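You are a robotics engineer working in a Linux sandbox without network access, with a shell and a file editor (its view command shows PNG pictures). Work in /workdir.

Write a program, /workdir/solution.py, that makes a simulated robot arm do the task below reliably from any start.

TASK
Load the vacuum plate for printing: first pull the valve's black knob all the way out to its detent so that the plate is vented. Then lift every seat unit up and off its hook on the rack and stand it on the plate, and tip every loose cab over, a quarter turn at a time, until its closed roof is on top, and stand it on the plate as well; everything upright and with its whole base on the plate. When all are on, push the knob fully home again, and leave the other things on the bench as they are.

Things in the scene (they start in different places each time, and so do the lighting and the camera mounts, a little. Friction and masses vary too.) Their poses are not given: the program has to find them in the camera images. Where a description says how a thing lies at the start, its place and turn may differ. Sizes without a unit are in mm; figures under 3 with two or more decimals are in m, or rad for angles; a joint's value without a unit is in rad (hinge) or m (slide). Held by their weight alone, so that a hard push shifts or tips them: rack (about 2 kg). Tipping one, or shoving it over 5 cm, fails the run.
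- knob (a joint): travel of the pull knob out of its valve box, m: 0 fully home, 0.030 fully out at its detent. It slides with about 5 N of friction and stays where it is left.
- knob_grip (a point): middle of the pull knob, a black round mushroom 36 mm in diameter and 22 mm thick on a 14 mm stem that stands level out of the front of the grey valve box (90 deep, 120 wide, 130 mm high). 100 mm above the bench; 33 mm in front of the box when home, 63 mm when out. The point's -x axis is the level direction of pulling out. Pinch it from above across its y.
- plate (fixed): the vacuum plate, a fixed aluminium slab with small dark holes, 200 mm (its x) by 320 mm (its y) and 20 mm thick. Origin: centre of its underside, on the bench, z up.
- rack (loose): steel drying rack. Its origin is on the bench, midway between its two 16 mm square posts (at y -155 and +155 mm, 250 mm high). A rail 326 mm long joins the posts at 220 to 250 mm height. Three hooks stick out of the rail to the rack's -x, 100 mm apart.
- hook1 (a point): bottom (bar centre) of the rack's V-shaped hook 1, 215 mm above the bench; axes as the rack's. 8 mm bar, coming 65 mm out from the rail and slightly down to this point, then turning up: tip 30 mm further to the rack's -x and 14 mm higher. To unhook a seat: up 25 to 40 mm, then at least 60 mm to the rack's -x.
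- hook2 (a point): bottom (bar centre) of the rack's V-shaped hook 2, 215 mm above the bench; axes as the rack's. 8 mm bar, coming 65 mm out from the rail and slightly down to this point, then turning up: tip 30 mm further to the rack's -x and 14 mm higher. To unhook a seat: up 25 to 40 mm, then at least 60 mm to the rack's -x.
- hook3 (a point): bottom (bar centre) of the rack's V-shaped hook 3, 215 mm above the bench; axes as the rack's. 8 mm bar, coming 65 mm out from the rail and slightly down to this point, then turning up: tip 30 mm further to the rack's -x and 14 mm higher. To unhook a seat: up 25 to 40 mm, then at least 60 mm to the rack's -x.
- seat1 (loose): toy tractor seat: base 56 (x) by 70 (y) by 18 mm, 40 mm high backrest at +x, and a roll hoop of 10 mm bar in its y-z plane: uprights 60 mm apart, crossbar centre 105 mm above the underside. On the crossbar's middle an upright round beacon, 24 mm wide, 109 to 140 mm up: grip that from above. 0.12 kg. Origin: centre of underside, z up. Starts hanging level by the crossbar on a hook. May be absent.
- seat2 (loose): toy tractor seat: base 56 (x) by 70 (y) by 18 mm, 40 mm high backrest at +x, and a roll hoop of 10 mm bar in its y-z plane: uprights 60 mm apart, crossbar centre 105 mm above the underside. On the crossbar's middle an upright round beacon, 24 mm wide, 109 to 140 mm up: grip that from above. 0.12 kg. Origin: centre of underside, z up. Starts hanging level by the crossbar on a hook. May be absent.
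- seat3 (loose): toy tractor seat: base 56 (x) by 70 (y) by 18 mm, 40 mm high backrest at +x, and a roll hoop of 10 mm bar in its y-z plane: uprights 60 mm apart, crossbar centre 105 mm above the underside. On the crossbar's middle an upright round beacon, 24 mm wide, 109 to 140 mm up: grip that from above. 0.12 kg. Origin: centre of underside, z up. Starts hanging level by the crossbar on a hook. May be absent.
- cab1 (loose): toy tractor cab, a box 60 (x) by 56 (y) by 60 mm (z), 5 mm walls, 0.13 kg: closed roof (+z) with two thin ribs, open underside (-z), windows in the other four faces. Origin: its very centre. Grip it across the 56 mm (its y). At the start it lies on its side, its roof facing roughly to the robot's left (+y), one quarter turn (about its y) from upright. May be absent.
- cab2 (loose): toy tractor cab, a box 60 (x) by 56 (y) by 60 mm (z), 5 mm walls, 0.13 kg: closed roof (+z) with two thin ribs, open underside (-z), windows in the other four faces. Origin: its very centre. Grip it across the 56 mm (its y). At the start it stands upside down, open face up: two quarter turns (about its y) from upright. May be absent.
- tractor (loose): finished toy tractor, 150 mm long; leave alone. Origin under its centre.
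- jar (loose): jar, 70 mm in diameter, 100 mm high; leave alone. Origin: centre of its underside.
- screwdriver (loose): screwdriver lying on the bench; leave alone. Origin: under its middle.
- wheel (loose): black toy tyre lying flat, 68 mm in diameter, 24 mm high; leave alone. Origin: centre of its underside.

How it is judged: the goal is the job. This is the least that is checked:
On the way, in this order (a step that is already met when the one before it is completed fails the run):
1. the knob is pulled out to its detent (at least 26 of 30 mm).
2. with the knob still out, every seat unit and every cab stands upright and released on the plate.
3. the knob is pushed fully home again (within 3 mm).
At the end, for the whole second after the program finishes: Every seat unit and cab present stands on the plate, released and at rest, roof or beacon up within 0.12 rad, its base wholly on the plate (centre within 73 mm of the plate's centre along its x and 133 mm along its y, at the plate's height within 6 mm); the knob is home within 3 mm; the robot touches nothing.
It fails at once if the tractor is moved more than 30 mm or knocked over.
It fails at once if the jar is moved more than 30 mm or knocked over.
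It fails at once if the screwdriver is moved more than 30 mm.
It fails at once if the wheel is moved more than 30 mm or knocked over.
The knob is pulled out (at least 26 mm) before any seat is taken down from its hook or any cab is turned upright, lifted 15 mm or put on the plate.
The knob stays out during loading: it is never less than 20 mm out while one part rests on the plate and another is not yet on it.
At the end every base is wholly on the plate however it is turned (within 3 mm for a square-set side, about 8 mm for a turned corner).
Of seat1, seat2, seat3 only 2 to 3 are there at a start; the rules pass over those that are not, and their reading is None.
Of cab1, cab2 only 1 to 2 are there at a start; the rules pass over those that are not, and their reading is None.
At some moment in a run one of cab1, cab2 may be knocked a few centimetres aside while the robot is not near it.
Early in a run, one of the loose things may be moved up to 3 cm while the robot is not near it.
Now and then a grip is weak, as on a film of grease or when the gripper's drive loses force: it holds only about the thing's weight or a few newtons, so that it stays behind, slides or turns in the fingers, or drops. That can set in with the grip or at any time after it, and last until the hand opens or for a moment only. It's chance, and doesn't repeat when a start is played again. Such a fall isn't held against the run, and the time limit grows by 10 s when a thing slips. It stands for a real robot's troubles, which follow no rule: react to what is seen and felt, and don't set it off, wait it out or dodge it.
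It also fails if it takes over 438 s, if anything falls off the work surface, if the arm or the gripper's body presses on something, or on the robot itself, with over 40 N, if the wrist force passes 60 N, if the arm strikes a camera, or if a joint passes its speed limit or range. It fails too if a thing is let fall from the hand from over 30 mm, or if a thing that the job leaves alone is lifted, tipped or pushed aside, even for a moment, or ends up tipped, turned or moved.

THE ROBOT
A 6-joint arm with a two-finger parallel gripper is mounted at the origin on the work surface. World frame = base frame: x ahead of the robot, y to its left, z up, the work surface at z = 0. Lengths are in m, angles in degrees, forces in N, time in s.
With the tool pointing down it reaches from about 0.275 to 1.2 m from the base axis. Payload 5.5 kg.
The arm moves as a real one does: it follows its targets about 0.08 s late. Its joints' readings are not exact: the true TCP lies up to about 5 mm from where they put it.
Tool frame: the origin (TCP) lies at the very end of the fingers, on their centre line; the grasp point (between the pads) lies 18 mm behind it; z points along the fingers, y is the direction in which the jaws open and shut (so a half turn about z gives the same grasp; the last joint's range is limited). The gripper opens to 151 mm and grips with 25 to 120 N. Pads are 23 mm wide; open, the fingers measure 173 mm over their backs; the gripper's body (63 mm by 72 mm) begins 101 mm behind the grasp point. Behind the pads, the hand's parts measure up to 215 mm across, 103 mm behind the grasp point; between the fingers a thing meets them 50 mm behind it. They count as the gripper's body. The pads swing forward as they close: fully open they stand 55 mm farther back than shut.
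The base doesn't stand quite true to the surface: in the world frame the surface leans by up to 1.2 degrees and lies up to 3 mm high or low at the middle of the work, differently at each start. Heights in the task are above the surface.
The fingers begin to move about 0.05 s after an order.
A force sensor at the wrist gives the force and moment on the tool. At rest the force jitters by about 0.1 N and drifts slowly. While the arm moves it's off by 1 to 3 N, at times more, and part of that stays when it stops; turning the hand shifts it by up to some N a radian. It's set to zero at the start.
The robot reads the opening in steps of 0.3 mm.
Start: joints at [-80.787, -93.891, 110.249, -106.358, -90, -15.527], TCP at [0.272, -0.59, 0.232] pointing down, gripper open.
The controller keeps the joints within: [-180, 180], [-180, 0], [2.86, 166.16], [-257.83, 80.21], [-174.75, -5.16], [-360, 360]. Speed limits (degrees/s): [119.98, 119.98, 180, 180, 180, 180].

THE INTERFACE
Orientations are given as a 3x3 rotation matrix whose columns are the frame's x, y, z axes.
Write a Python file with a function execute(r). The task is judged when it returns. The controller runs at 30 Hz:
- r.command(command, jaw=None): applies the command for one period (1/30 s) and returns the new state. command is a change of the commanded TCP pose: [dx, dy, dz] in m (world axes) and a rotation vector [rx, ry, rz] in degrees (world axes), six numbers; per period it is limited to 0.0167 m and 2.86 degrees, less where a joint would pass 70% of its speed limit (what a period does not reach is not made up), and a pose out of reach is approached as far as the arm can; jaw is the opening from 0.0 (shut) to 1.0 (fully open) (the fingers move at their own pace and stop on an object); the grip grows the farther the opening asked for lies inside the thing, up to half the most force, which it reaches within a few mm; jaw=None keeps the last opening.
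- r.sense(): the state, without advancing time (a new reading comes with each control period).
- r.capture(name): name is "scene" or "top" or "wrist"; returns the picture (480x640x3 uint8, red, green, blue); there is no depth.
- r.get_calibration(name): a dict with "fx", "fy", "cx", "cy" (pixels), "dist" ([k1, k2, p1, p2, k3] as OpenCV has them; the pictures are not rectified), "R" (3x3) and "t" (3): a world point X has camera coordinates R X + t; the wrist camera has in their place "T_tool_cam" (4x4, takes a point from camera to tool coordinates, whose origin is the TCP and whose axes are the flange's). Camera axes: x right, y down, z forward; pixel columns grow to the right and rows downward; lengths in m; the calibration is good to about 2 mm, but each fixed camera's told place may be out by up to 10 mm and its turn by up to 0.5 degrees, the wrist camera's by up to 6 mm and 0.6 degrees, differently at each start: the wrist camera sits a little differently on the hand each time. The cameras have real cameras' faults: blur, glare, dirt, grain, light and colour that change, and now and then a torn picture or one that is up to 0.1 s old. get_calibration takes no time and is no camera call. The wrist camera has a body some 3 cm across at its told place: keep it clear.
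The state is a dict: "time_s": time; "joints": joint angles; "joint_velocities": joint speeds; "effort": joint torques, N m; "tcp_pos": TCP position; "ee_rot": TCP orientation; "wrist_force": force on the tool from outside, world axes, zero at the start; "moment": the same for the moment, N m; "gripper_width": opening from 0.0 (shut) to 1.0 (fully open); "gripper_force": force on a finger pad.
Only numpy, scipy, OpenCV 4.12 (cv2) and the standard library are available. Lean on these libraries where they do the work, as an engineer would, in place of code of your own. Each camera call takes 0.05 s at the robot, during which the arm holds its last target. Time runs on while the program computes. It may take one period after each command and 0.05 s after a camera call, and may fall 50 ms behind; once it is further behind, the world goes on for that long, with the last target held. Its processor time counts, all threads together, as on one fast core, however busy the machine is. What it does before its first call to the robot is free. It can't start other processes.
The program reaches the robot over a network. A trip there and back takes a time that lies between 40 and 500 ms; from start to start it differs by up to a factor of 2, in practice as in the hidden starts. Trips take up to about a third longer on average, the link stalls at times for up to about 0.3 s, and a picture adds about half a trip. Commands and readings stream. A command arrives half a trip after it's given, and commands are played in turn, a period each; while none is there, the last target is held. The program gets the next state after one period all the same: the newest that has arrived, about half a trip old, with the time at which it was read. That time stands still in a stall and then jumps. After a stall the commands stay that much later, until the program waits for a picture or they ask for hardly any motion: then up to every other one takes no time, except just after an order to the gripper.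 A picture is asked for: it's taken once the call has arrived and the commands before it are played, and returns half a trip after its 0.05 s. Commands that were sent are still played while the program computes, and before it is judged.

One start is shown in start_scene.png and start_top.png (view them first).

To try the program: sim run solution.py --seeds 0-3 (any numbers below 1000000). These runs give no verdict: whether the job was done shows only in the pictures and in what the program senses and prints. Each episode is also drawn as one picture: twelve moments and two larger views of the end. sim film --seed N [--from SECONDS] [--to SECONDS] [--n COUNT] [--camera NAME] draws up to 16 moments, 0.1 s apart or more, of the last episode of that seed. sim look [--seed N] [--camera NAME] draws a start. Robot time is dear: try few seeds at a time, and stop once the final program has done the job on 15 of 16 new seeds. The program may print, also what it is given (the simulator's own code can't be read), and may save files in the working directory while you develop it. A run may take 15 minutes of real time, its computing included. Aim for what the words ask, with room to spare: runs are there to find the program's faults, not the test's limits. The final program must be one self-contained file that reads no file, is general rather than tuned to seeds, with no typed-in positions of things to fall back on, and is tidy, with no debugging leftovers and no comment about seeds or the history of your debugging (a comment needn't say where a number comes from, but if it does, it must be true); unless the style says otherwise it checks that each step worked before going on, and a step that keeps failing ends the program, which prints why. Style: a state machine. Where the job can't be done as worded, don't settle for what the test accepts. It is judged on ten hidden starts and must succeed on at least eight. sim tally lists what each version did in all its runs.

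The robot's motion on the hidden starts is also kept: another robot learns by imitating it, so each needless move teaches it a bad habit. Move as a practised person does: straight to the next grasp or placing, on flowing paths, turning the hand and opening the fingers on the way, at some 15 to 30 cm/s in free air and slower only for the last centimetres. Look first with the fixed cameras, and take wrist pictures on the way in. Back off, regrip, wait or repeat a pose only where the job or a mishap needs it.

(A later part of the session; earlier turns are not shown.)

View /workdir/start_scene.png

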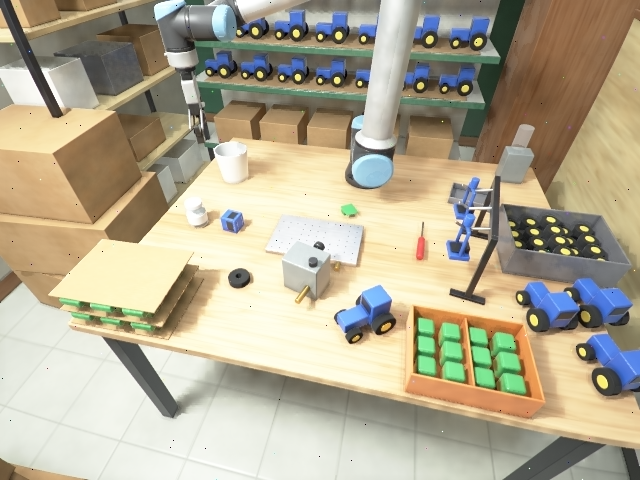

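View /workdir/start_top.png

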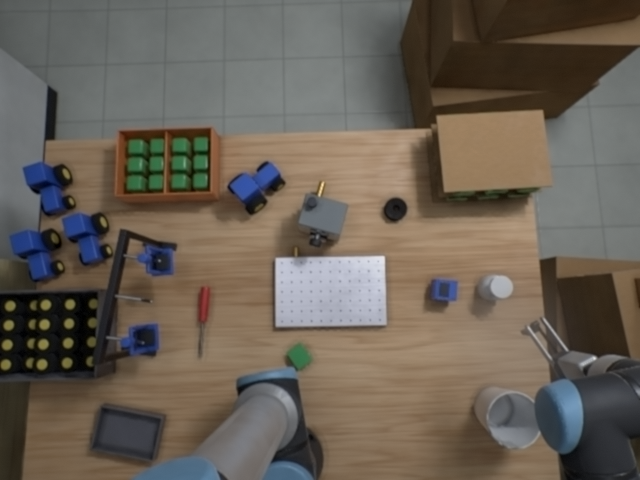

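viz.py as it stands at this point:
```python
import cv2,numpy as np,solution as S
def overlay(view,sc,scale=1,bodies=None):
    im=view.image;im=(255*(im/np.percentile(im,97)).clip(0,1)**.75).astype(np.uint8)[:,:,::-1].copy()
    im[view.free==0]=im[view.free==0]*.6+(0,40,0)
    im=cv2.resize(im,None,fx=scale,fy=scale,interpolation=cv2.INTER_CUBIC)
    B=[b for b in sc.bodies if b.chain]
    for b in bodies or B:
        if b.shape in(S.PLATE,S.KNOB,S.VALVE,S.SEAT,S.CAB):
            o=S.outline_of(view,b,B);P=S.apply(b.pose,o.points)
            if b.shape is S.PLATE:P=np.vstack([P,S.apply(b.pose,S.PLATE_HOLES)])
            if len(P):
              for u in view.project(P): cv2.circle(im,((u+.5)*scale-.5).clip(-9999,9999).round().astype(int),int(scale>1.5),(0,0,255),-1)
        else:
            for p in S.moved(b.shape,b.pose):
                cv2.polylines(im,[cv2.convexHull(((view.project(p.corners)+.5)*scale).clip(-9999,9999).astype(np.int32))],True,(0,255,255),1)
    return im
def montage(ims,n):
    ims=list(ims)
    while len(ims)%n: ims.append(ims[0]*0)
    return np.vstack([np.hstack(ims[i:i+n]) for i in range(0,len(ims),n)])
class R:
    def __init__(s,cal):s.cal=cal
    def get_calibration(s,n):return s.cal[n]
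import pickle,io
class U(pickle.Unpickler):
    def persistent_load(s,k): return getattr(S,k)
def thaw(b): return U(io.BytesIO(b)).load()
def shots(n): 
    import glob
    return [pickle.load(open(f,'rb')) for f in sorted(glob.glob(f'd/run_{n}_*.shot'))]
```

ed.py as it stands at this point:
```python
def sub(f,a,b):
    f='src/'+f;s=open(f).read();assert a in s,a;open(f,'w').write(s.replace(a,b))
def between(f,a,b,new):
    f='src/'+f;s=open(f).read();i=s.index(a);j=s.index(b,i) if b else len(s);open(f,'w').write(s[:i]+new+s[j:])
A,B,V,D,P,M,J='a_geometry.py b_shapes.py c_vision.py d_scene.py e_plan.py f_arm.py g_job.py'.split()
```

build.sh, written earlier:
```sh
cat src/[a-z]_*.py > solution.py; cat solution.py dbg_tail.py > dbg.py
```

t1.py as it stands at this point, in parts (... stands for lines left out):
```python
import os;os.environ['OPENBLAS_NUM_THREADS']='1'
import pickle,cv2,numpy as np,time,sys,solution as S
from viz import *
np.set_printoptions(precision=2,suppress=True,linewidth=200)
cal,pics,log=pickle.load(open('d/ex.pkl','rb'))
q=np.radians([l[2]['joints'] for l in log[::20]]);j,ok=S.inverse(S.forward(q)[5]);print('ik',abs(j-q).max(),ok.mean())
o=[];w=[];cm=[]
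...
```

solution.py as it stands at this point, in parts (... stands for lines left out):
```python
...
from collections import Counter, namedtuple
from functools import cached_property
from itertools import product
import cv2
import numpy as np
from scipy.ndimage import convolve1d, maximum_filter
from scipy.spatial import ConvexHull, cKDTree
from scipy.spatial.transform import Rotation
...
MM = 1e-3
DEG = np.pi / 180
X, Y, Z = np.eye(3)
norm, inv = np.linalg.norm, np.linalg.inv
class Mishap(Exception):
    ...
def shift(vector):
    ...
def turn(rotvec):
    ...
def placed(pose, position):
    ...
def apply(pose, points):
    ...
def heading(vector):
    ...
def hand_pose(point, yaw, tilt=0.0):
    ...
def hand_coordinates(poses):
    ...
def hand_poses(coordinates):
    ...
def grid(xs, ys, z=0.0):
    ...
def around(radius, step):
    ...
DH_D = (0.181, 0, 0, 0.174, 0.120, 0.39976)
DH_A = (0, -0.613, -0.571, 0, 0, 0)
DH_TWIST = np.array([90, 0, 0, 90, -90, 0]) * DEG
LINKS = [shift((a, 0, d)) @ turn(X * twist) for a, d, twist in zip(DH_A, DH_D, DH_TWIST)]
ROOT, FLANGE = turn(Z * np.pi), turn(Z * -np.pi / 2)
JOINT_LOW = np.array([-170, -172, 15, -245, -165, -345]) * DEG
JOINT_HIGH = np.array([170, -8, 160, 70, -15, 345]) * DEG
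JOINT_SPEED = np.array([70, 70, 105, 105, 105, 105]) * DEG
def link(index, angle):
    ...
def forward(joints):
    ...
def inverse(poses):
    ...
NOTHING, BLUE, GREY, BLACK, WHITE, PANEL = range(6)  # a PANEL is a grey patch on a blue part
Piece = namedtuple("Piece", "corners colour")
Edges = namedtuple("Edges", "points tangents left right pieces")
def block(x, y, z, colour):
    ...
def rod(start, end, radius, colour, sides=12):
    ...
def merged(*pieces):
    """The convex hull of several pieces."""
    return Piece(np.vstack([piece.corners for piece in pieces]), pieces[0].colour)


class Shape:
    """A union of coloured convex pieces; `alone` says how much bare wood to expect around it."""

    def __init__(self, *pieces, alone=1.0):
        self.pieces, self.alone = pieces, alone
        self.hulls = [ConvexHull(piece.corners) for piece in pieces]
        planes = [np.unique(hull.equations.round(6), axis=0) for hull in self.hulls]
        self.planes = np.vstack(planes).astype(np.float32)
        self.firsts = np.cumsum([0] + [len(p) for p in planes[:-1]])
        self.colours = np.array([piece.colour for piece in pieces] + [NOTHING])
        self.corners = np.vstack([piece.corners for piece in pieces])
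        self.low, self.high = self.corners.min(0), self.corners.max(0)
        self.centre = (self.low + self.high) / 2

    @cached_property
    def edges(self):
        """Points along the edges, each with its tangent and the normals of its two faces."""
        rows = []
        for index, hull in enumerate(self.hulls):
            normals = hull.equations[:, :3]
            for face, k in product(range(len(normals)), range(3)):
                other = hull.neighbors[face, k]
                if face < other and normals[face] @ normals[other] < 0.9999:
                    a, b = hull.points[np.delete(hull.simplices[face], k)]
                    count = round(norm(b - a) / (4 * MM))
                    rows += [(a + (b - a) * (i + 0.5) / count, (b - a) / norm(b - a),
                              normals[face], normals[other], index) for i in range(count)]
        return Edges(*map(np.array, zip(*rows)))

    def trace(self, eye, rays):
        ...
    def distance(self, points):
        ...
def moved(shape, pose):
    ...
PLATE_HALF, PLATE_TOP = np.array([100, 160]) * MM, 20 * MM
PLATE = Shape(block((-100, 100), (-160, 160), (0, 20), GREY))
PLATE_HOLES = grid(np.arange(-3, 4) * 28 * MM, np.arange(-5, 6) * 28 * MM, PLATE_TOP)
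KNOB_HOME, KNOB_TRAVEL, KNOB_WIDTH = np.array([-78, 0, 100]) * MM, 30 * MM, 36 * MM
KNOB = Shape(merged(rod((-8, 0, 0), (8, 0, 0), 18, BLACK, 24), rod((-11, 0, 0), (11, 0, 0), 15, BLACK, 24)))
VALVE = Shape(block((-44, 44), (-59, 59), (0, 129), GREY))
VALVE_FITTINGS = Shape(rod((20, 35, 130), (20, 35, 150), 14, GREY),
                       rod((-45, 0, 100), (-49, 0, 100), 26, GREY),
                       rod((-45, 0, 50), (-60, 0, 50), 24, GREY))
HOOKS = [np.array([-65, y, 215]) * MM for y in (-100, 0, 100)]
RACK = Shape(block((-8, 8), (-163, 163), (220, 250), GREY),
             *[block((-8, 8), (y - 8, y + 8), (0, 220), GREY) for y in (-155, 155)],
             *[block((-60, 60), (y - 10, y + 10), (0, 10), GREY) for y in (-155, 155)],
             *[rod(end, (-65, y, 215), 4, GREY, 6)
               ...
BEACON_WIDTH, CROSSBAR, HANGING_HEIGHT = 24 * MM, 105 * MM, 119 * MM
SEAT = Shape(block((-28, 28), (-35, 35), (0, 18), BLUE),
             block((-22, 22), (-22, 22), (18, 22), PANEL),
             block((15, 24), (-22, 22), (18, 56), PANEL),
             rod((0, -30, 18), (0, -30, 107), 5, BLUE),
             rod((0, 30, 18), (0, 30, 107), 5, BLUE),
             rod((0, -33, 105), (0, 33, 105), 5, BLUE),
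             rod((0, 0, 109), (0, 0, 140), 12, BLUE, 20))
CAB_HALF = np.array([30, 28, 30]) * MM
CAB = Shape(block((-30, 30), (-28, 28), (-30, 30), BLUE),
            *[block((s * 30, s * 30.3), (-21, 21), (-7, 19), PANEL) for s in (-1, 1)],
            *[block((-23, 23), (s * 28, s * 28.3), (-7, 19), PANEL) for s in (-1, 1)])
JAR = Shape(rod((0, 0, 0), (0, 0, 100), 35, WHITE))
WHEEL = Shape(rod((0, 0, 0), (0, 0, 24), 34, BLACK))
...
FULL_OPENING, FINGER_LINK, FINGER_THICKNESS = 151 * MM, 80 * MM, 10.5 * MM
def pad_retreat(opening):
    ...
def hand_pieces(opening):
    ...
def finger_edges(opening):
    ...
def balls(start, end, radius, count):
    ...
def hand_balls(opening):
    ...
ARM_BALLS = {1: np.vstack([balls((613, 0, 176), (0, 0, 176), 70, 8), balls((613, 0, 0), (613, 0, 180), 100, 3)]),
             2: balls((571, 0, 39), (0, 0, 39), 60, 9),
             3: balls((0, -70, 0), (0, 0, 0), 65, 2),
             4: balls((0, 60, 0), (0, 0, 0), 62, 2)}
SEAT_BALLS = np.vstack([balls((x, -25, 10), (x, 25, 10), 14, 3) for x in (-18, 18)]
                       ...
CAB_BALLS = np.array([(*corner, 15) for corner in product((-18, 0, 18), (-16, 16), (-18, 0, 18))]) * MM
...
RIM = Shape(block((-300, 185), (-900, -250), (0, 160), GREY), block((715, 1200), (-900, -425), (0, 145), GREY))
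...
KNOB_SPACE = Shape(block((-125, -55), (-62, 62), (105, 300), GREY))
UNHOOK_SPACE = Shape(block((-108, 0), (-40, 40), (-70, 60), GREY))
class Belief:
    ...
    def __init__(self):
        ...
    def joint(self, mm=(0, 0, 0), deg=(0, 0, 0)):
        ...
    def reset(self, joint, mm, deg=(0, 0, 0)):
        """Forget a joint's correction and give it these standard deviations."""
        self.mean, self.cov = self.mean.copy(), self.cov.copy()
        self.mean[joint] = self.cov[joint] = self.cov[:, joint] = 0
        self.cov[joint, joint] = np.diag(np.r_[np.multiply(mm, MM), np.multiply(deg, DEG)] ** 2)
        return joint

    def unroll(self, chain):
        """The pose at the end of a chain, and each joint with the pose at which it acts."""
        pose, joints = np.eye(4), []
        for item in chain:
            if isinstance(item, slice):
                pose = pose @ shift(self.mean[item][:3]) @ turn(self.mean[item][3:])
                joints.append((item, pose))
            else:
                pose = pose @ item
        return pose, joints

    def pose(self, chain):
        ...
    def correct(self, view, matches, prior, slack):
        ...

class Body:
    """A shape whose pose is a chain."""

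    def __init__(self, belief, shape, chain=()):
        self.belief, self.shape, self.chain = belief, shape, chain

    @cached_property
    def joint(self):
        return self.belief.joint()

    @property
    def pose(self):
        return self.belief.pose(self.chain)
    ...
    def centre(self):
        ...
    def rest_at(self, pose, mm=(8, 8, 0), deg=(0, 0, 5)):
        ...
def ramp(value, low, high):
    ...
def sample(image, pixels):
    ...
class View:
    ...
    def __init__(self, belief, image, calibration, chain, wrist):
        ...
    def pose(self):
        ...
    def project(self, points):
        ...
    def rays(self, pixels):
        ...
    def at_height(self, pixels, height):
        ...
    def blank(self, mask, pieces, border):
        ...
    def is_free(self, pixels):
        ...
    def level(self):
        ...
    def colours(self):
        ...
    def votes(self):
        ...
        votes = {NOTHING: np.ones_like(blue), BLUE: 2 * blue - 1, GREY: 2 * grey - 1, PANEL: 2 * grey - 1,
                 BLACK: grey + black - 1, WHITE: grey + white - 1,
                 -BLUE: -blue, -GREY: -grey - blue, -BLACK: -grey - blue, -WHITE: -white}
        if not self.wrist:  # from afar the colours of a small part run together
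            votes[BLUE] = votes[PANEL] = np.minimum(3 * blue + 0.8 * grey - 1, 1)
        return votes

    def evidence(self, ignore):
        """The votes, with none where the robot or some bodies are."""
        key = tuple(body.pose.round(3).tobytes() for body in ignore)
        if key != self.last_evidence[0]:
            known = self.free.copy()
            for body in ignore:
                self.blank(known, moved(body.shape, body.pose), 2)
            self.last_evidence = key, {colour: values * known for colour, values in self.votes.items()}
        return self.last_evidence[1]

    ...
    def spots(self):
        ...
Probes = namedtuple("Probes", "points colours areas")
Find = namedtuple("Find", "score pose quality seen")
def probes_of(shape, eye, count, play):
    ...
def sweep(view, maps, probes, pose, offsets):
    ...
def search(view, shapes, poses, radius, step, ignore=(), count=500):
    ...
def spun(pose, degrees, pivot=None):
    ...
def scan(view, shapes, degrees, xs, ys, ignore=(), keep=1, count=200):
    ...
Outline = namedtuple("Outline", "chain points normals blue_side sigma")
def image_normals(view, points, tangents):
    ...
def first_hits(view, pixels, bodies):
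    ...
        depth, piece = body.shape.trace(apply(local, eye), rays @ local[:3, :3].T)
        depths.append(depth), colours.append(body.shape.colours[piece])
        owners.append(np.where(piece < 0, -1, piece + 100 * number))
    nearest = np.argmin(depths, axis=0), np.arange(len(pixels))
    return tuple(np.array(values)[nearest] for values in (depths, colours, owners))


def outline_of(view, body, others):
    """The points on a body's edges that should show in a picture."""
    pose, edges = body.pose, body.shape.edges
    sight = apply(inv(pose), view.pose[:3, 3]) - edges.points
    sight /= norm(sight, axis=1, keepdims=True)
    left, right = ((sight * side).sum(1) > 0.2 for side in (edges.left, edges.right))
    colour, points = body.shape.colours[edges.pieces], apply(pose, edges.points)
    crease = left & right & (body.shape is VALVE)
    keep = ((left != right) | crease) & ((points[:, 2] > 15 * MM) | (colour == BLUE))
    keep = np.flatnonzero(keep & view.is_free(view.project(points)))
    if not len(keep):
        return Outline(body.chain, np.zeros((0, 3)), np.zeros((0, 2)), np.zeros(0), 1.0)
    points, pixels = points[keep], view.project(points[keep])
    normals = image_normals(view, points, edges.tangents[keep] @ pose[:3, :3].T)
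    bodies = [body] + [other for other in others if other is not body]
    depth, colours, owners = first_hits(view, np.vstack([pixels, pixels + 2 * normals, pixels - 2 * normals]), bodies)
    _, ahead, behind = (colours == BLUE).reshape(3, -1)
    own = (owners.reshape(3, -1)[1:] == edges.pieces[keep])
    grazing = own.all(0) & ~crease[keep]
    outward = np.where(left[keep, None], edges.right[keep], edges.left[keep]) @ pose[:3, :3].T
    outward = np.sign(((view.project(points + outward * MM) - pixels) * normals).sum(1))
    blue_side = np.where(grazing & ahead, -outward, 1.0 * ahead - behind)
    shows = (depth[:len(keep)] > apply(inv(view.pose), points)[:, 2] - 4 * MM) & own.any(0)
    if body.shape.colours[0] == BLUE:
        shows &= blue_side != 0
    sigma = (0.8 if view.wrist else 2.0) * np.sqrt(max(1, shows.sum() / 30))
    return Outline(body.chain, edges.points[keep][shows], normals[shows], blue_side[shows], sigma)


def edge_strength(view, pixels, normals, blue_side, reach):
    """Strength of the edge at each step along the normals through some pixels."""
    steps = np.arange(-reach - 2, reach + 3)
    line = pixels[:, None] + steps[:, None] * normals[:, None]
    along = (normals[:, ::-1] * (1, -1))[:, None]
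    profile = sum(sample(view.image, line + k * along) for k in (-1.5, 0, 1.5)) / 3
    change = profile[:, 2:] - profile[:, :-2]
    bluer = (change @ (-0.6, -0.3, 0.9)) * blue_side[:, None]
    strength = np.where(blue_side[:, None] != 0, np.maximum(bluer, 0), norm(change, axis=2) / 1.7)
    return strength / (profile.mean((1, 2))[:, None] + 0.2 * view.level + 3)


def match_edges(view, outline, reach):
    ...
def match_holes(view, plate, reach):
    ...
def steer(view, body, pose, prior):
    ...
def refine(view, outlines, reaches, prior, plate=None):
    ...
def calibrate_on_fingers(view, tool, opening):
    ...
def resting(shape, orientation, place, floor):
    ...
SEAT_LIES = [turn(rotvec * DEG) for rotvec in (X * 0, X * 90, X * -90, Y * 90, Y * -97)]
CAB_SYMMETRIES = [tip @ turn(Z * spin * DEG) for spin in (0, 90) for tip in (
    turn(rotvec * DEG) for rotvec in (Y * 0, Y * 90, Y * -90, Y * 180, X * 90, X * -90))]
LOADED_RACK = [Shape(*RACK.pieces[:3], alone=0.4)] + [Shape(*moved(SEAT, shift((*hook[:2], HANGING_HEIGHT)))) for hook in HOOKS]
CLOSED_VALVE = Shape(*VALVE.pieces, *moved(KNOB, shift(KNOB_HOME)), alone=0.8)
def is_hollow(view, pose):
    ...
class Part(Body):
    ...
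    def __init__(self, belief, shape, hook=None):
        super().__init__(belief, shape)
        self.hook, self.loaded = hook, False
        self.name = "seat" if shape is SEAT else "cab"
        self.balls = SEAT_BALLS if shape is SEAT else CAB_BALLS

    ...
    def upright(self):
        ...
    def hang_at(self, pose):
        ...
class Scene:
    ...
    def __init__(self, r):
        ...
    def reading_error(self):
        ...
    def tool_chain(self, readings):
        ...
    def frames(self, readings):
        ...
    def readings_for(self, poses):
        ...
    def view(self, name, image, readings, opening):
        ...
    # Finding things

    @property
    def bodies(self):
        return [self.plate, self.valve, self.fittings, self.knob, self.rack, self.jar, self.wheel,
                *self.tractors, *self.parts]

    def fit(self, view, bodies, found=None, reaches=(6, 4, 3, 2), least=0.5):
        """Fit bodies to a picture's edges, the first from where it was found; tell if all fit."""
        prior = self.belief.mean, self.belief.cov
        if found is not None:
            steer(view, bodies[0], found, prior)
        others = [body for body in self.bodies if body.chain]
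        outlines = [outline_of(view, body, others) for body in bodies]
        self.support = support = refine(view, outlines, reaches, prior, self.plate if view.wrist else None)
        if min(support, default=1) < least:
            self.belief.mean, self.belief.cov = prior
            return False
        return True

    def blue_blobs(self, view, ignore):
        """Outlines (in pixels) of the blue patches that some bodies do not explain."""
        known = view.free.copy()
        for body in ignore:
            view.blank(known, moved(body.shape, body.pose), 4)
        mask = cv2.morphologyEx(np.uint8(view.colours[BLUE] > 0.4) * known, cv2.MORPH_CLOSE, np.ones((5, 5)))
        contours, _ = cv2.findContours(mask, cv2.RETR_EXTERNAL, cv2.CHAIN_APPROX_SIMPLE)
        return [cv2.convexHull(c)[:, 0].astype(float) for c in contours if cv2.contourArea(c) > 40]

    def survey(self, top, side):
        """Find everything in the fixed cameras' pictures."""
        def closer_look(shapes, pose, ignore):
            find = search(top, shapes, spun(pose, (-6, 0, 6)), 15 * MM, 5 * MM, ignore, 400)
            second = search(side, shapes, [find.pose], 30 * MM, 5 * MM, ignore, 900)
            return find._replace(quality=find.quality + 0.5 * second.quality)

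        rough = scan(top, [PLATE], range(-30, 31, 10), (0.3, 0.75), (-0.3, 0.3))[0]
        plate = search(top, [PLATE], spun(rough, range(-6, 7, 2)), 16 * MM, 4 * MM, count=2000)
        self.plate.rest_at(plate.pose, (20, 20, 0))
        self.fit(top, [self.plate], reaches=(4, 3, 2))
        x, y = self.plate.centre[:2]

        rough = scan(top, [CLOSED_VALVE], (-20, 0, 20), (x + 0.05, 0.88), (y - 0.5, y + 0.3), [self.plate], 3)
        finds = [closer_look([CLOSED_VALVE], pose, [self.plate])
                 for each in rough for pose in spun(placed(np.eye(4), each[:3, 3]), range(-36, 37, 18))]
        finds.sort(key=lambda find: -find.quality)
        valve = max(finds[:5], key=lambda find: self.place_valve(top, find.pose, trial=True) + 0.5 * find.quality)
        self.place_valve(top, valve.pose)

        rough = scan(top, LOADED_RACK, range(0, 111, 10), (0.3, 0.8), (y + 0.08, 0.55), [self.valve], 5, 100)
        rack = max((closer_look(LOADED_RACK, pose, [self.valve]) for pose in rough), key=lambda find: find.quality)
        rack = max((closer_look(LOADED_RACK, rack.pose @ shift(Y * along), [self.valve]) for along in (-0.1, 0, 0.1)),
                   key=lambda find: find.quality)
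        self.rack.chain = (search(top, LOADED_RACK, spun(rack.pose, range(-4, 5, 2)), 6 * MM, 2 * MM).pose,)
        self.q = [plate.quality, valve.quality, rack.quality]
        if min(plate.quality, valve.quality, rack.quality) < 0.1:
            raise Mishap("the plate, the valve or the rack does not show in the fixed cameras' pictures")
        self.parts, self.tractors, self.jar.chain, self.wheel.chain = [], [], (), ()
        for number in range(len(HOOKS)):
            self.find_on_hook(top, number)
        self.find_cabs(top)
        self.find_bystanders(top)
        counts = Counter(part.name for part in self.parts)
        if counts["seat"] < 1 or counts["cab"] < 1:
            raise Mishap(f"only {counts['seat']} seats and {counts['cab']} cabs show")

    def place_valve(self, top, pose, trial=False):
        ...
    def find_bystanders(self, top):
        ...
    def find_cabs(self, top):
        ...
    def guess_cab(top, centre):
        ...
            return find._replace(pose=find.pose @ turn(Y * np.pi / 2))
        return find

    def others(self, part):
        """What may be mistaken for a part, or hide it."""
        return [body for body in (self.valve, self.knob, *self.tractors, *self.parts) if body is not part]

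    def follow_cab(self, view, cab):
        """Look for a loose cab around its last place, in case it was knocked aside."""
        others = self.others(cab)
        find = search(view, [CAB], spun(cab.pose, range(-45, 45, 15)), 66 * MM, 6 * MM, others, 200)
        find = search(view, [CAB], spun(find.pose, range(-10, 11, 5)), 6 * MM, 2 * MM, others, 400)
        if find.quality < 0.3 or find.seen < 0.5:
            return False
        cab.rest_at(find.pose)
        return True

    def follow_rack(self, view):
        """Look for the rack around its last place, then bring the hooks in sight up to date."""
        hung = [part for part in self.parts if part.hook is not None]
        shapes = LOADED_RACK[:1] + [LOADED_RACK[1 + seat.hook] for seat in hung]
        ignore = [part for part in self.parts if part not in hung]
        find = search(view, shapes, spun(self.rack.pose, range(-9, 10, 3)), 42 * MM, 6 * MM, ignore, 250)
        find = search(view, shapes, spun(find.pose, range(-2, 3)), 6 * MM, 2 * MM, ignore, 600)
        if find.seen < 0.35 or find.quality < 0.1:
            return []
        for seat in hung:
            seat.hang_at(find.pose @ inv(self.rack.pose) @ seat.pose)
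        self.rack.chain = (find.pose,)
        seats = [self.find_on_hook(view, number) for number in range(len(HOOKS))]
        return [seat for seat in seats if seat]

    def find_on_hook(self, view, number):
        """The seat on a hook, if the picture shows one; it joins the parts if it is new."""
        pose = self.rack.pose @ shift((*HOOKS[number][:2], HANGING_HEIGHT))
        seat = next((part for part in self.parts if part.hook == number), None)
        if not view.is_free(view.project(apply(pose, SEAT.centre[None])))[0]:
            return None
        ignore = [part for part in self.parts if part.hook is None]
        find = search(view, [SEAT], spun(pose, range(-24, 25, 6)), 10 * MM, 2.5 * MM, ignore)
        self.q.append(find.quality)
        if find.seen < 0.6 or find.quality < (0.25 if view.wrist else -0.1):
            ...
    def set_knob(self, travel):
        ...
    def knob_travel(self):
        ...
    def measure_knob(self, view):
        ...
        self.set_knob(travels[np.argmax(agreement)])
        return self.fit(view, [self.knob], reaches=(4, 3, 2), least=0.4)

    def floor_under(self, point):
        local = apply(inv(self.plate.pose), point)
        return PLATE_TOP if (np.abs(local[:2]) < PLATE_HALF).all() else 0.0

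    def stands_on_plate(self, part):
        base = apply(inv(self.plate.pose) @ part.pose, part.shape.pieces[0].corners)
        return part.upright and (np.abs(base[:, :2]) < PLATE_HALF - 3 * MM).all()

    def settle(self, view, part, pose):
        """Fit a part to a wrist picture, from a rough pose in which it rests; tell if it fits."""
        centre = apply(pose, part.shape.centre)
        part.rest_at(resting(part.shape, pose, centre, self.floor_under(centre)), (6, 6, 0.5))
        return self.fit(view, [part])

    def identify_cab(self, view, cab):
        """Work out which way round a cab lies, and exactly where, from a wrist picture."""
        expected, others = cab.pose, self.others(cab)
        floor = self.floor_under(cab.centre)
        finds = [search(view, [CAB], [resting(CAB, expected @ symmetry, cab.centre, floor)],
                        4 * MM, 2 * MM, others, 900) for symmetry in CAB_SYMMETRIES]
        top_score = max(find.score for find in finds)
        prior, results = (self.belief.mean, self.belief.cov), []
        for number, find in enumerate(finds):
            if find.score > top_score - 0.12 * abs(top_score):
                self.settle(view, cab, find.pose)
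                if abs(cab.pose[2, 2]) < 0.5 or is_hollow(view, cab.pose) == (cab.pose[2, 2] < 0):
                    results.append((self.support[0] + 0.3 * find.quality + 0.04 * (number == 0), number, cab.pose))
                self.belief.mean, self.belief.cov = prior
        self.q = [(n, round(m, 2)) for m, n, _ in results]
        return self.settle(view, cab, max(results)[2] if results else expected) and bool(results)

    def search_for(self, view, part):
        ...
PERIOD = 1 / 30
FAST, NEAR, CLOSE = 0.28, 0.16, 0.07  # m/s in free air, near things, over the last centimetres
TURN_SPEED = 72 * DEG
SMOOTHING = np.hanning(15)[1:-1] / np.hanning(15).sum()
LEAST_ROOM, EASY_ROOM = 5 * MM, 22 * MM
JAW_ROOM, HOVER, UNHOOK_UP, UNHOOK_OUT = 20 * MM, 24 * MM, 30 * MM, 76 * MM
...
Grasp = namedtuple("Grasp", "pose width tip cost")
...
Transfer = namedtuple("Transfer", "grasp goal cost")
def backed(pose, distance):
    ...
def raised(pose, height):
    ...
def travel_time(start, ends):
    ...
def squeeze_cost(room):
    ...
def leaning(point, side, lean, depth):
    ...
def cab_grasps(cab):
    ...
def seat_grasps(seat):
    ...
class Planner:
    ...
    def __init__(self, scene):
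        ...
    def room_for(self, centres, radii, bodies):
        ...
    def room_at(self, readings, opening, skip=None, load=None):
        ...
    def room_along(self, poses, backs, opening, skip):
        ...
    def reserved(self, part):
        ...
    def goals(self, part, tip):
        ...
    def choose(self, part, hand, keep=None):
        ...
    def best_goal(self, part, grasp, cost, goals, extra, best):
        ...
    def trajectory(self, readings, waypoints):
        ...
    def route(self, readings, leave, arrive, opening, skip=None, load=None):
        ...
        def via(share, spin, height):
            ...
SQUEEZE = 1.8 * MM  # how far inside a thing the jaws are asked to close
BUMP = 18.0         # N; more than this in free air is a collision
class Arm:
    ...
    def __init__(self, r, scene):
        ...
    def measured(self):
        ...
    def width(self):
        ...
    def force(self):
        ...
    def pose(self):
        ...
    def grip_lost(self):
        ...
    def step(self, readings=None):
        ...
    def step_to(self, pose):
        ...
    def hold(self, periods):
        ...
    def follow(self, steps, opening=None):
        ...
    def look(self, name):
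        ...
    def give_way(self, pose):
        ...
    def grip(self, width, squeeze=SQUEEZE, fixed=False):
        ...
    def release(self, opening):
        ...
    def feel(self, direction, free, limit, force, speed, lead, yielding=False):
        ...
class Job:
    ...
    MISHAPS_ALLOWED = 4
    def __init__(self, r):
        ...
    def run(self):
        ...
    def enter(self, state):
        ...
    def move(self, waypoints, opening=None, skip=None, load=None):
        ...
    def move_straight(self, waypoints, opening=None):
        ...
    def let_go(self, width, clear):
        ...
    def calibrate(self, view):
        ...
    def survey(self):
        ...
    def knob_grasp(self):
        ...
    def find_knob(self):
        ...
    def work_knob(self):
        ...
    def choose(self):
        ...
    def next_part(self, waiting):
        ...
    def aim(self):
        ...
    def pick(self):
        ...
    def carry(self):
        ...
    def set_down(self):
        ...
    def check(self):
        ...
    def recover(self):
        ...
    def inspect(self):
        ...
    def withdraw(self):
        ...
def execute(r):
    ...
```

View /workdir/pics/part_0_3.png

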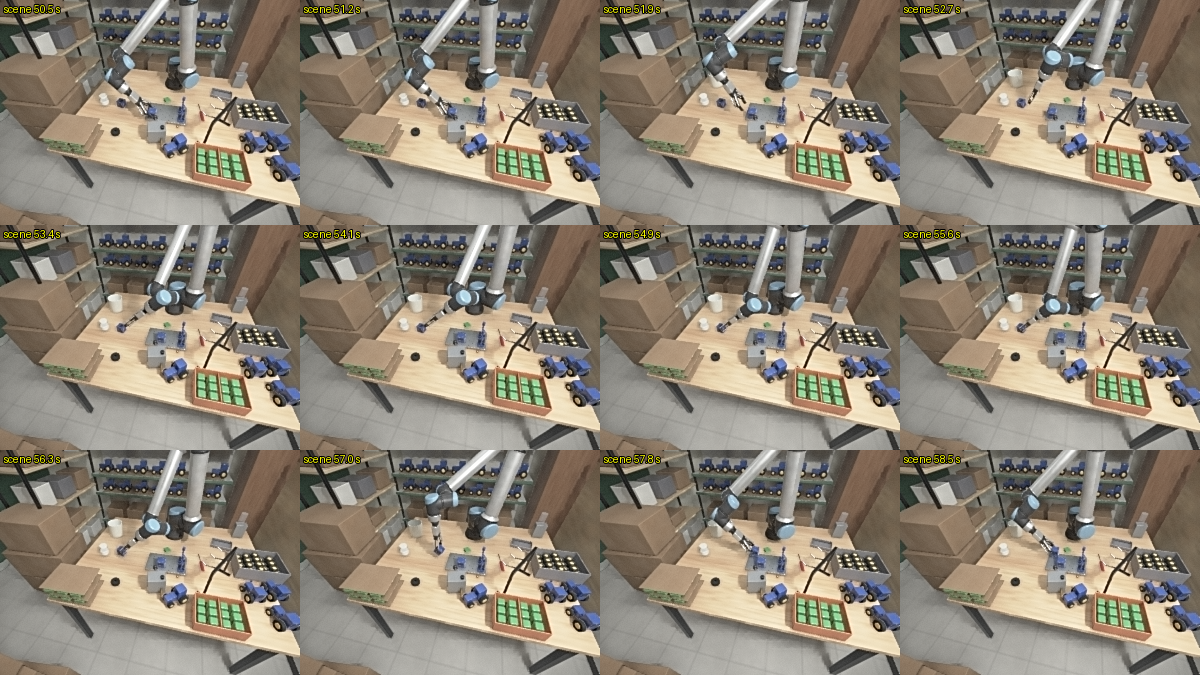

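```bash
cd /workdir; sim film --seed 3 --from 52 --to 63.5 --n 16 --camera top; python3 - <<'E'
from viz import *
import glob,os
for x in shots('5627'):
    if 47<x['t']<67:
        sc,p,ih=thaw(x['after']);print(x['state'],round(x['t'],1),[(np.linalg.inv(sc.plate.pose)@q.pose)[:3,3].round(3).tolist() for q in sc.parts if q.name=='cab'])
f=max(glob.glob('pics/part_*'),key=os.path.getmtime);i=cv2.imread(f);h,w=i.shape[0]//4,i.shape[1]//4
T=[cv2.resize(i[h*(k//4):h*(k//4+1),w*(k%4):w*(k%4+1)][int(h*.42):int(h*.78),int(w*.33):int(w*.75)],None,fx=3.5,fy=3.5,interpolation=cv2.INTER_CUBIC) for k in range(16)]
cv2.imwrite('d/z.png',montage(T,4))
E
```

View /workdir/d/z.png

```text
picture: /workdir/pics/part_1_3.png
set_down 47.9 [[0.06, -0.108, 0.05], [-0.028, -0.403, 0.03]]
check 50.6 [[0.06, -0.108, 0.05], [-0.028, -0.403, 0.03]]
aim 53.5 [[0.06, -0.108, 0.05], [-0.028, -0.396, 0.03]]
set_down 58.1 [[0.06, -0.108, 0.05], [-0.06, -0.108, 0.05]]
check 61.9 [[0.06, -0.108, 0.05], [-0.062, -0.108, 0.05]]
recover 64.3 [[0.06, -0.108, 0.05], [-0.062, -0.109, 0.05]]
aim 66.8 [[0.06, -0.108, 0.05], [-0.06, -0.108, 0.05]]
```

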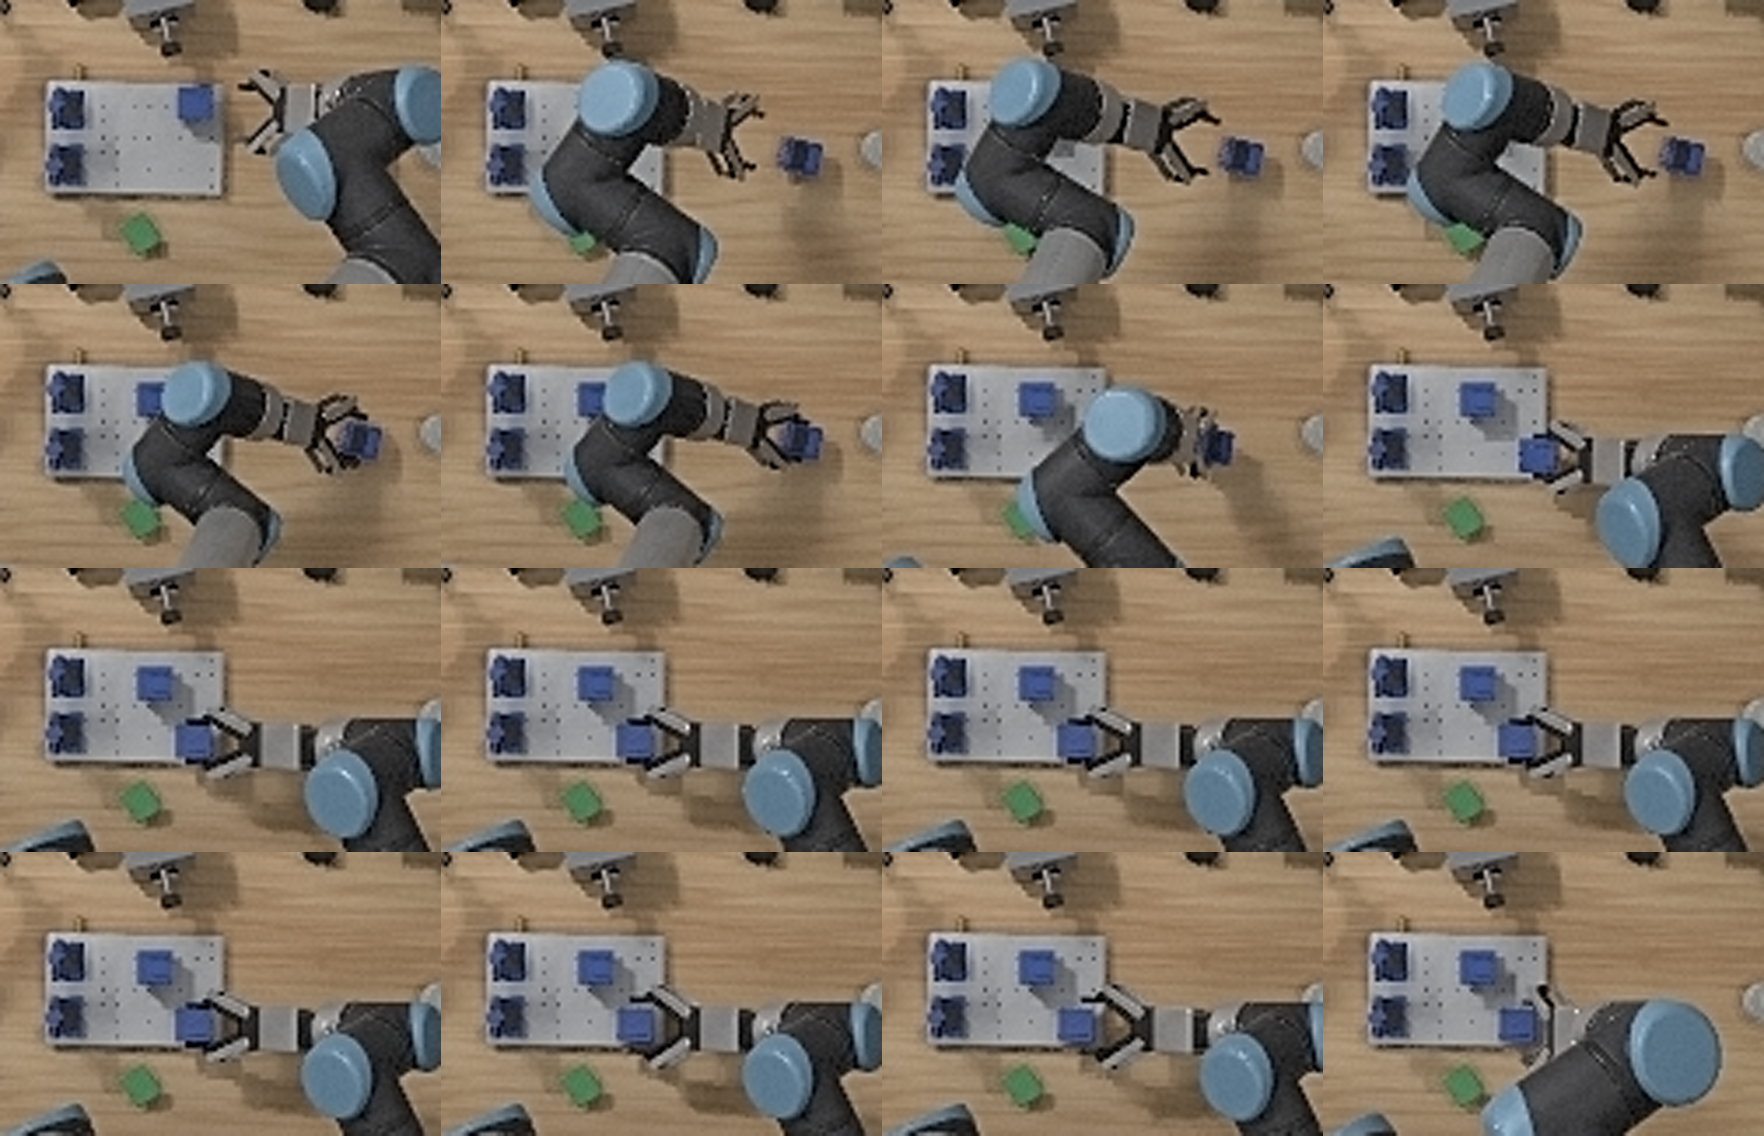

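```bash
cd /workdir; python3 - <<'E'
from ed import *
# edges
sub(B,'''            normals = hull.equations[:, :3]
''','''            normals, size = hull.equations[:, :3], np.ptp(hull.points, axis=0)
            facing = normals * (size < MM) if size.min() < MM else normals  # a thin panel has no sides
''')
sub(B,"normals[face], normals[other], index)","facing[face], facing[other], index)")
between(V,"def outline_of","def edge_strength",'''def outline_of(view, body, others):
    """The points on a body's edges that should show in a picture.

    A face seen at a grazing angle mirrors its surroundings, so it counts as background.
    """
    pose, edges = body.pose, body.shape.edges
    sight = apply(inv(pose), view.pose[:3, 3]) - edges.points
    sight /= norm(sight, axis=1, keepdims=True)
    left, right = ((sight * side).sum(1) > (0.5 if body.shape is CAB else 0.2) for side in (edges.left, edges.right))
    points, is_blue = apply(pose, edges.points), body.shape.colours[0] == BLUE
    pixels = view.project(points)
    keep = (left != right) | (left & right & (body.shape is VALVE))
    keep = np.flatnonzero(keep & ((points[:, 2] > 15 * MM) | is_blue) & view.is_free(pixels))
    keep = keep[np.unique(np.c_[pixels[keep] // 4, edges.pieces[keep]], axis=0, return_index=True)[1]]
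    if not len(keep):
        return Outline(body.chain, np.zeros((0, 3)), np.zeros((0, 2)), np.zeros(0), 1.0)
    points, pixels = points[keep], pixels[keep]
    normals = image_normals(view, points, edges.tangents[keep] @ pose[:3, :3].T)
    bodies = [body] + [other for other in others if other is not body]
    depth, colours, owners = (values.reshape(3, -1) for values in first_hits(
        view, np.vstack([pixels, pixels + 2 * normals, pixels - 2 * normals]), bodies))
    own, blue_side = owners[1:] == edges.pieces[keep], 1.0 * (colours[1] == BLUE) - (colours[2] == BLUE)
    shows = (depth[0] > apply(inv(view.pose), points)[:, 2] - 4 * MM) & own.any(0)
    if is_blue:
        shows &= (blue_side != 0) | (own.all(0) & (body.shape is CAB))
    sigma = (0.8 if view.wrist else 2.0) * np.sqrt(max(1, shows.sum() / 30))
    return Outline(body.chain, edges.points[keep][shows], normals[shows], blue_side[shows], sigma)


''')
sub(V,"    strength = np.where(blue_side[:, None] != 0, np.maximum(bluer, 0), norm(change, axis=2) / 1.7)\n","""    strength = norm(change, axis=2) / 1.7
    strength = np.where(blue_side[:, None] != 0, np.sqrt(strength * np.maximum(bluer, 0)), strength)
""")
sub(V,"    def unroll(",'''    def loosen(self, joint, mm, deg):
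        self.cov = self.cov.copy()
        self.cov[joint, joint] += np.diag(np.r_[np.multiply(mm, MM), np.multiply(deg, DEG)] ** 2)

    def unroll(''')
sub(D,"        self.parts, self.tractors, self.jar.chain",'''        for body in (self.plate, self.valve):  # the top picture's edges may be a pixel or two out
            self.belief.loosen(body.joint, (4, 4, 0), (0, 0, 2))
        seen_as = search(side, [PLATE], [self.plate.pose], 48 * MM, 4 * MM, [self.valve], 1500).pose
        self.mounts["scene"] = self.plate.chain + (inv(seen_as) @ side.pose,)
        self.parts, self.tractors, self.jar.chain''')
sub(D,"self.hook, self.loaded = hook, False","self.hook = hook        # the number of the hook on which it hangs\n        self.confirmed = False  # seen from close by\n        self.loaded = False     # stands on the plate")
between(D,"    def follow_cab","    def follow_rack",'''    def follow_cab(self, view, cab):
        """Look for a cab around its last place, in case it was knocked aside; tell if it shows."""
        others = self.others(cab)
        find = search(view, [CAB], spun(cab.pose, range(-45, 45, 15)), 96 * MM, 8 * MM, others, 200)
        pose = resting(CAB, find.pose, find.pose[:3, 3], self.floor_under(find.pose[:3, 3]))
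        find = search(view, [CAB], spun(pose, range(-10, 11, 5)), 10 * MM, 2 * MM, others, 400)
        if find.quality < 0.1 or find.seen < 0.5:
            return False
        cab.rest_at(find.pose)
        return True

    def best_camera(self, body, readings, opening):
        """The fixed camera that has the clearest sight of a body, or None if both are blocked."""
        points = apply(body.pose, body.shape.centre + around(30 * MM, 10 * MM))
        shares = {}
        for name in ("top", "scene"):
            view = self.view(name, np.zeros((480, 640, 3), np.uint8), readings, opening)
            shares[name] = sample(view.known(self.others(body)), view.project(points)[None]).mean()
        name = "top" if shares["top"] > min(0.8, shares["scene"]) else "scene"
        return name if shares[name] > 0.6 else None

    def still_loaded(self, view, part):
        """Whether a part that was put on the plate is still well on it, by a fixed camera."""
        find = search(view, [part.shape], [part.pose], 9 * MM, 3 * MM, self.others(part))
        self.q.append(find.quality)
        if find.seen < 0.5 or find.quality > (0.3 if part.shape is CAB else -0.1):
            return True
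        return part.shape is CAB and self.follow_cab(view, part) and self.stands_on_plate(part, 8 * MM)

''')
between(V,"    def evidence(","    @cached_property\n    def spots",'''    def known(self, ignore):
        """Mask of the pixels that show neither the robot nor some bodies."""
        mask = self.free.copy()
        for body in ignore:
            self.blank(mask, moved(body.shape, body.pose), 3)
        return mask

    def evidence(self, ignore):
        """The votes, with none where the robot or some bodies are."""
        key = tuple(body.pose.round(3).tobytes() for body in ignore)
        if key != self.last_evidence[0]:
            known = self.known(ignore)
            self.last_evidence = key, {colour: values * known for colour, values in self.votes.items()}
        return self.last_evidence[1]

''')
between(D,"        known = view.free.copy()","        contours,","""        mask = np.uint8(view.colours[BLUE] > 0.4) * view.known(ignore)
        mask = cv2.morphologyEx(mask, cv2.MORPH_CLOSE, np.ones((5, 5)))
""")
sub(D,"def stands_on_plate(self, part):","def stands_on_plate(self, part, margin=3 * MM):")
sub(D,"< PLATE_HALF - 3 * MM)","< PLATE_HALF - margin)")
sub(D,"def identify_cab(self, view, cab):","def identify_cab(self, view, cab, trust):")
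sub(D,'''exactly where, from a wrist picture."""''','''exactly where, from a wrist picture.

        The way in which it is expected to lie gets a head start, the trust.
        """''')
sub(D,"if find.score > top_score - 0.12 * abs(top_score):","if number == 0 or find.score > top_score - 0.12 * abs(top_score):")
sub(D,"0.04 * (number == 0)","trust * (number == 0)")
sub(D,"least=0.5):","least=0.42):")
s=open('src/'+D).read()+'''
    # What each wrist picture is for

    def see_knob(self, view, first):
        """Fit the knob, and the first time the valve's box too; tell if they show."""
        if first:
            found = search(view, [VALVE], spun(self.valve.pose, range(-15, 16, 3)), 32 * MM, 4 * MM).pose
            found = search(view, [VALVE], spun(found, range(-2, 3)), 4 * MM, MM, count=1500).pose
            if not self.fit(view, [self.valve], found, (8, 5, 3, 2), 0.35):
                return False
            self.q = list(self.support)
        return self.measure_knob(view)

    def see_ahead(self, view, part):
        """Fit the part for which the hand is heading; tell if it shows."""
        if part.hook is not None:
            return part in self.follow_rack(view) and self.fit(view, [part], least=0.35)
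        if part.shape is CAB:
            return self.follow_cab(view, part) and self.identify_cab(view, part, 0.03)
        return self.search_for(view, part) and self.settle(view, part, part.pose)

    def see_in_hand(self, view, part, readings, in_hand):
        """How much lower a part hangs in the fingers than it was gripped; None if that is unclear."""
        tool, pivot = self.tool_chain(readings), shift(-Z * 14 * MM)
        slip = self.belief.reset(part.joint, (2, 0.3, 4), (0.5, 4, 4 if part.shape is SEAT else 0.5))
        part.chain = tool + (pivot, slip, inv(pivot) @ in_hand)
        expected = part.pose
        fits = self.fit(view, [part], reaches=(10, 6, 4, 2))
        part.chain = (part.pose,)
        before, after = (apply(pose, part.shape.corners)[:, 2].min() for pose in (expected, part.pose))
        return before - after if fits else None

    def see_released(self, view, part):
        """Fit a part that has just been let go; tell if it rests about as it was set down."""
        return self.identify_cab(view, part, 0.2) if part.shape is CAB else self.settle(view, part, part.pose)
'''
open('src/'+D,'w').write(s)
E
cat > t3.py <<'E'
import os;os.environ['OPENBLAS_NUM_THREADS']='1'
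import sys,time;from viz import *
from multiprocessing import Pool
def redo(x):
    sc,part,ih=thaw(x['before']);v=sc.view(x['cam'],x['img'],x['q'],x['w']);st=x['state'];sc.q=[];t=time.time()
    if st=='find_knob':
        if x['goal']:
            if LOOSEN:
                for b in(sc.plate,sc.valve):sc.belief.loosen(b.joint,(4,4,0),(0,0,2))
            sc.q=[S.calibrate_on_fingers(v,sc.tool_chain(x['q']),x['w'])]
        r=sc.see_knob(v,bool(x['goal'])),round(sc.knob_travel*1000,1)
    elif st=='aim': r=sc.see_ahead(v,part)
    elif st=='set_down': r=sc.see_in_hand(v,part,x['q'],ih);r=r if r is None else round(r*1000,1)
    elif st=='check': r=sc.see_released(v,part)
    elif st=='recover': r=sc.search_for(v,part)
    return sc,part,v,r,time.time()-t
LOOSEN='L' in sys.argv
def one(a):
    n,x=a;sc,part,v,r,t=redo(x)
    q=[(a,round(float(b),2)) for a,b in sc.q] if sc.q and isinstance(sc.q[0],tuple) else np.round(sc.q,2)
    im=overlay(v,sc,2)[140:660,400:1000].copy();cv2.putText(im,'%s %s %.1f'%(n,x['state'],x['t']),(8,24),0,.7,(255,255,255),2)
    return '%s %5.1f %-9s %-4s %-6s sup %.2f %s %.2fs'%(n,x['t'],x['state'],part.name if part else '',r,sc.support[0],q,t),im
if __name__=='__main__':
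    L=[(n,x) for n in sys.argv[1].split(',') for x in shots(n) if x['cam']=='wrist' and x['state']!='survey' and eval(sys.argv[2])]
    out=Pool(4).map(one,L);print('\n'.join(o[0] for o in out))
    cv2.imwrite('d/z.png',montage([o[1] for o in out[:12]],3))
E
sh build.sh; python3 t3.py b3fb,c4d8,5627 "x['t']<96 and x['state']!='recover'" L
```

```text
b3fb   4.4 find_knob      (True, np.float64(-2.5)) sup 0.79 [0.64] 0.34s
b3fb  12.2 aim       seat True   sup 0.77 [0.72 0.71 0.55] 0.25s
b3fb  16.6 set_down  seat 1.0    sup 0.86 [] 0.05s
b3fb  19.8 check     seat True   sup 0.78 [] 0.05s
b3fb  22.1 aim       seat True   sup 0.80 [ 0.57 -0.6   0.81] 0.12s
b3fb  26.4 set_down  seat 1.1    sup 0.80 [] 0.05s
b3fb  29.6 check     seat True   sup 0.73 [] 0.04s
b3fb  32.1 aim       seat True   sup 0.80 [ 0.78 -1.02 -0.72] 0.17s
b3fb  36.6 set_down  seat 1.2    sup 0.84 [] 0.04s
b3fb  39.9 check     seat True   sup 0.74 [] 0.04s
b3fb  42.9 aim       cab  True   sup 0.78 [(0, 1.05), (6, 0.73)] 0.17s
b3fb  46.5 set_down  cab  -2.7   sup 0.67 [] 0.03s
b3fb  49.7 check     cab  True   sup 0.59 [(0, 1.09), (6, 0.69)] 0.12s
b3fb  54.2 set_down  cab  -1.6   sup 0.76 [] 0.04s
b3fb  57.5 check     cab  True   sup 0.56 [(0, 0.98)] 0.14s
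b3fb  60.5 aim       cab  True   sup 0.86 [(0, 1.11)] 0.16s
b3fb  66.4 set_down  cab  0.4    sup 0.80 [] 0.03s
b3fb  69.6 check     cab  True   sup 0.79 [(0, 1.25), (6, 0.78)] 0.10s
b3fb  74.9 set_down  cab  0.1    sup 1.00 [] 0.02s
b3fb  81.4 check     cab  True   sup 0.96 [(0, 1.39), (6, 0.79)] 0.16s
b3fb  85.9 aim       cab  True   sup 0.92 [(0, 1.22), (6, 0.72)] 0.28s
b3fb  89.4 set_down  cab  0.7    sup 0.77 [] 0.04s
b3fb  92.1 check     cab  True   sup 0.86 [(0, 1.34), (6, 0.66)] 0.24s
b3fb  95.0 find_knob cab  (True, np.float64(25.9)) sup 0.77 [] 0.12s
b3fb  95.8 find_knob cab  (True, np.float64(25.9)) sup 0.78 [] 0.11s
c4d8   4.9 find_knob      (True, np.float64(0.8)) sup 0.70 [0.8] 0.21s
c4d8  12.8 aim       seat True   sup 0.77 [ 0.83 -0.87  0.56] 0.11s
c4d8  17.2 set_down  seat 11.0   sup 0.70 [] 0.03s
c4d8  18.7 check     seat True   sup 0.75 [] 0.02s
c4d8  21.0 aim       seat True   sup 0.81 [-0.56 -1.01  0.67] 0.10s
c4d8  25.7 set_down  seat 2.1    sup 0.76 [] 0.04s
c4d8  29.1 check     seat True   sup 0.67 [] 0.04s
c4d8  32.7 aim       cab  True   sup 0.76 [(0, 0.54), (5, 0.95), (11, 1.0)] 0.19s
c4d8  38.4 set_down  cab  0.4    sup 0.98 [] 0.04s
c4d8  45.0 check     cab  True   sup 0.93 [(0, 1.3), (6, 0.84)] 0.24s
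c4d8  49.3 aim       cab  True   sup 0.98 [(0, 1.28), (6, 0.59)] 0.17s
c4d8  52.7 set_down  cab  0.9    sup 0.94 [] 0.03s
c4d8  55.5 check     cab  True   sup 0.95 [(0, 1.43), (6, 0.61)] 0.14s
c4d8  58.4 aim       cab  True   sup 0.99 [(0, 0.74), (6, 1.21)] 0.11s
c4d8  64.3 set_down  cab  0.7    sup 0.94 [] 0.02s
c4d8  66.8 check     cab  True   sup 0.93 [(0, 1.29), (3, 1.09), (6, 0.84)] 0.09s
c4d8  71.7 set_down  cab  -1.0   sup 0.57 [] 0.03s
c4d8  78.5 check     cab  False  sup 0.40 [(0, 0.68), (6, 0.34)] 0.09s
c4d8  82.8 aim       cab  True   sup 0.98 [(0, 1.28), (6, 0.73)] 0.18s
c4d8  86.4 set_down  cab  0.9    sup 1.00 [] 0.02s
c4d8  89.2 check     cab  True   sup 0.99 [(0, 1.49), (6, 0.87)] 0.20s
c4d8  92.0 find_knob cab  (True, np.float64(29.9)) sup 0.89 [] 0.12s
5627   4.7 find_knob      (True, np.float64(-0.3)) sup 0.55 [0.82] 0.32s
5627  12.8 aim       seat True   sup 0.73 [-1.15  0.54  0.53] 0.15s
5627  17.3 set_down  seat 4.1    sup 0.77 [] 0.03s
5627  21.1 check     seat True   sup 0.60 [] 0.04s
5627  23.5 aim       seat True   sup 0.74 [-0.94 -0.99  0.6 ] 0.16s
5627  28.1 set_down  seat 4.4    sup 0.81 [] 0.02s
5627  32.1 check     seat True   sup 0.69 [] 0.04s
5627  35.1 aim       cab  True   sup 0.74 [(0, 1.0), (6, 0.77)] 0.18s
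5627  39.8 set_down  cab  -0.9   sup 0.65 [] 0.04s
5627  42.9 check     cab  True   sup 0.66 [(0, 1.11), (6, 0.74)] 0.17s
5627  47.9 set_down  cab  -0.0   sup 0.97 [] 0.04s
5627  50.6 check     cab  True   sup 0.90 [(0, 1.35), (6, 0.79)] 0.24s
5627  53.5 aim       cab  True   sup 0.77 [(0, 1.06), (6, 0.85)] 0.13s
5627  58.1 set_down  cab  0.4    sup 0.99 [] 0.02s
5627  61.9 check     cab  True   sup 0.93 [(0, 1.39), (6, 0.82)] 0.15s
5627  66.8 aim       cab  True   sup 0.86 [(0, 0.8), (6, 1.14)] 0.18s
5627  71.0 set_down  cab  0.6    sup 0.96 [] 0.03s
5627  77.4 check     cab  True   sup 0.95 [(0, 1.4), (6, 0.72)] 0.14s
5627  81.5 aim       cab  True   sup 0.98 [(0, 1.27), (6, 0.58)] 0.19s
5627  85.1 set_down  cab  1.0    sup 0.95 [] 0.02s
5627  91.5 check     cab  True   sup 0.96 [(0, 1.42), (6, 0.73)] 0.14s
5627  95.7 aim       cab  True   sup 0.95 [(0, 1.24), (6, 0.56)] 0.16s
```

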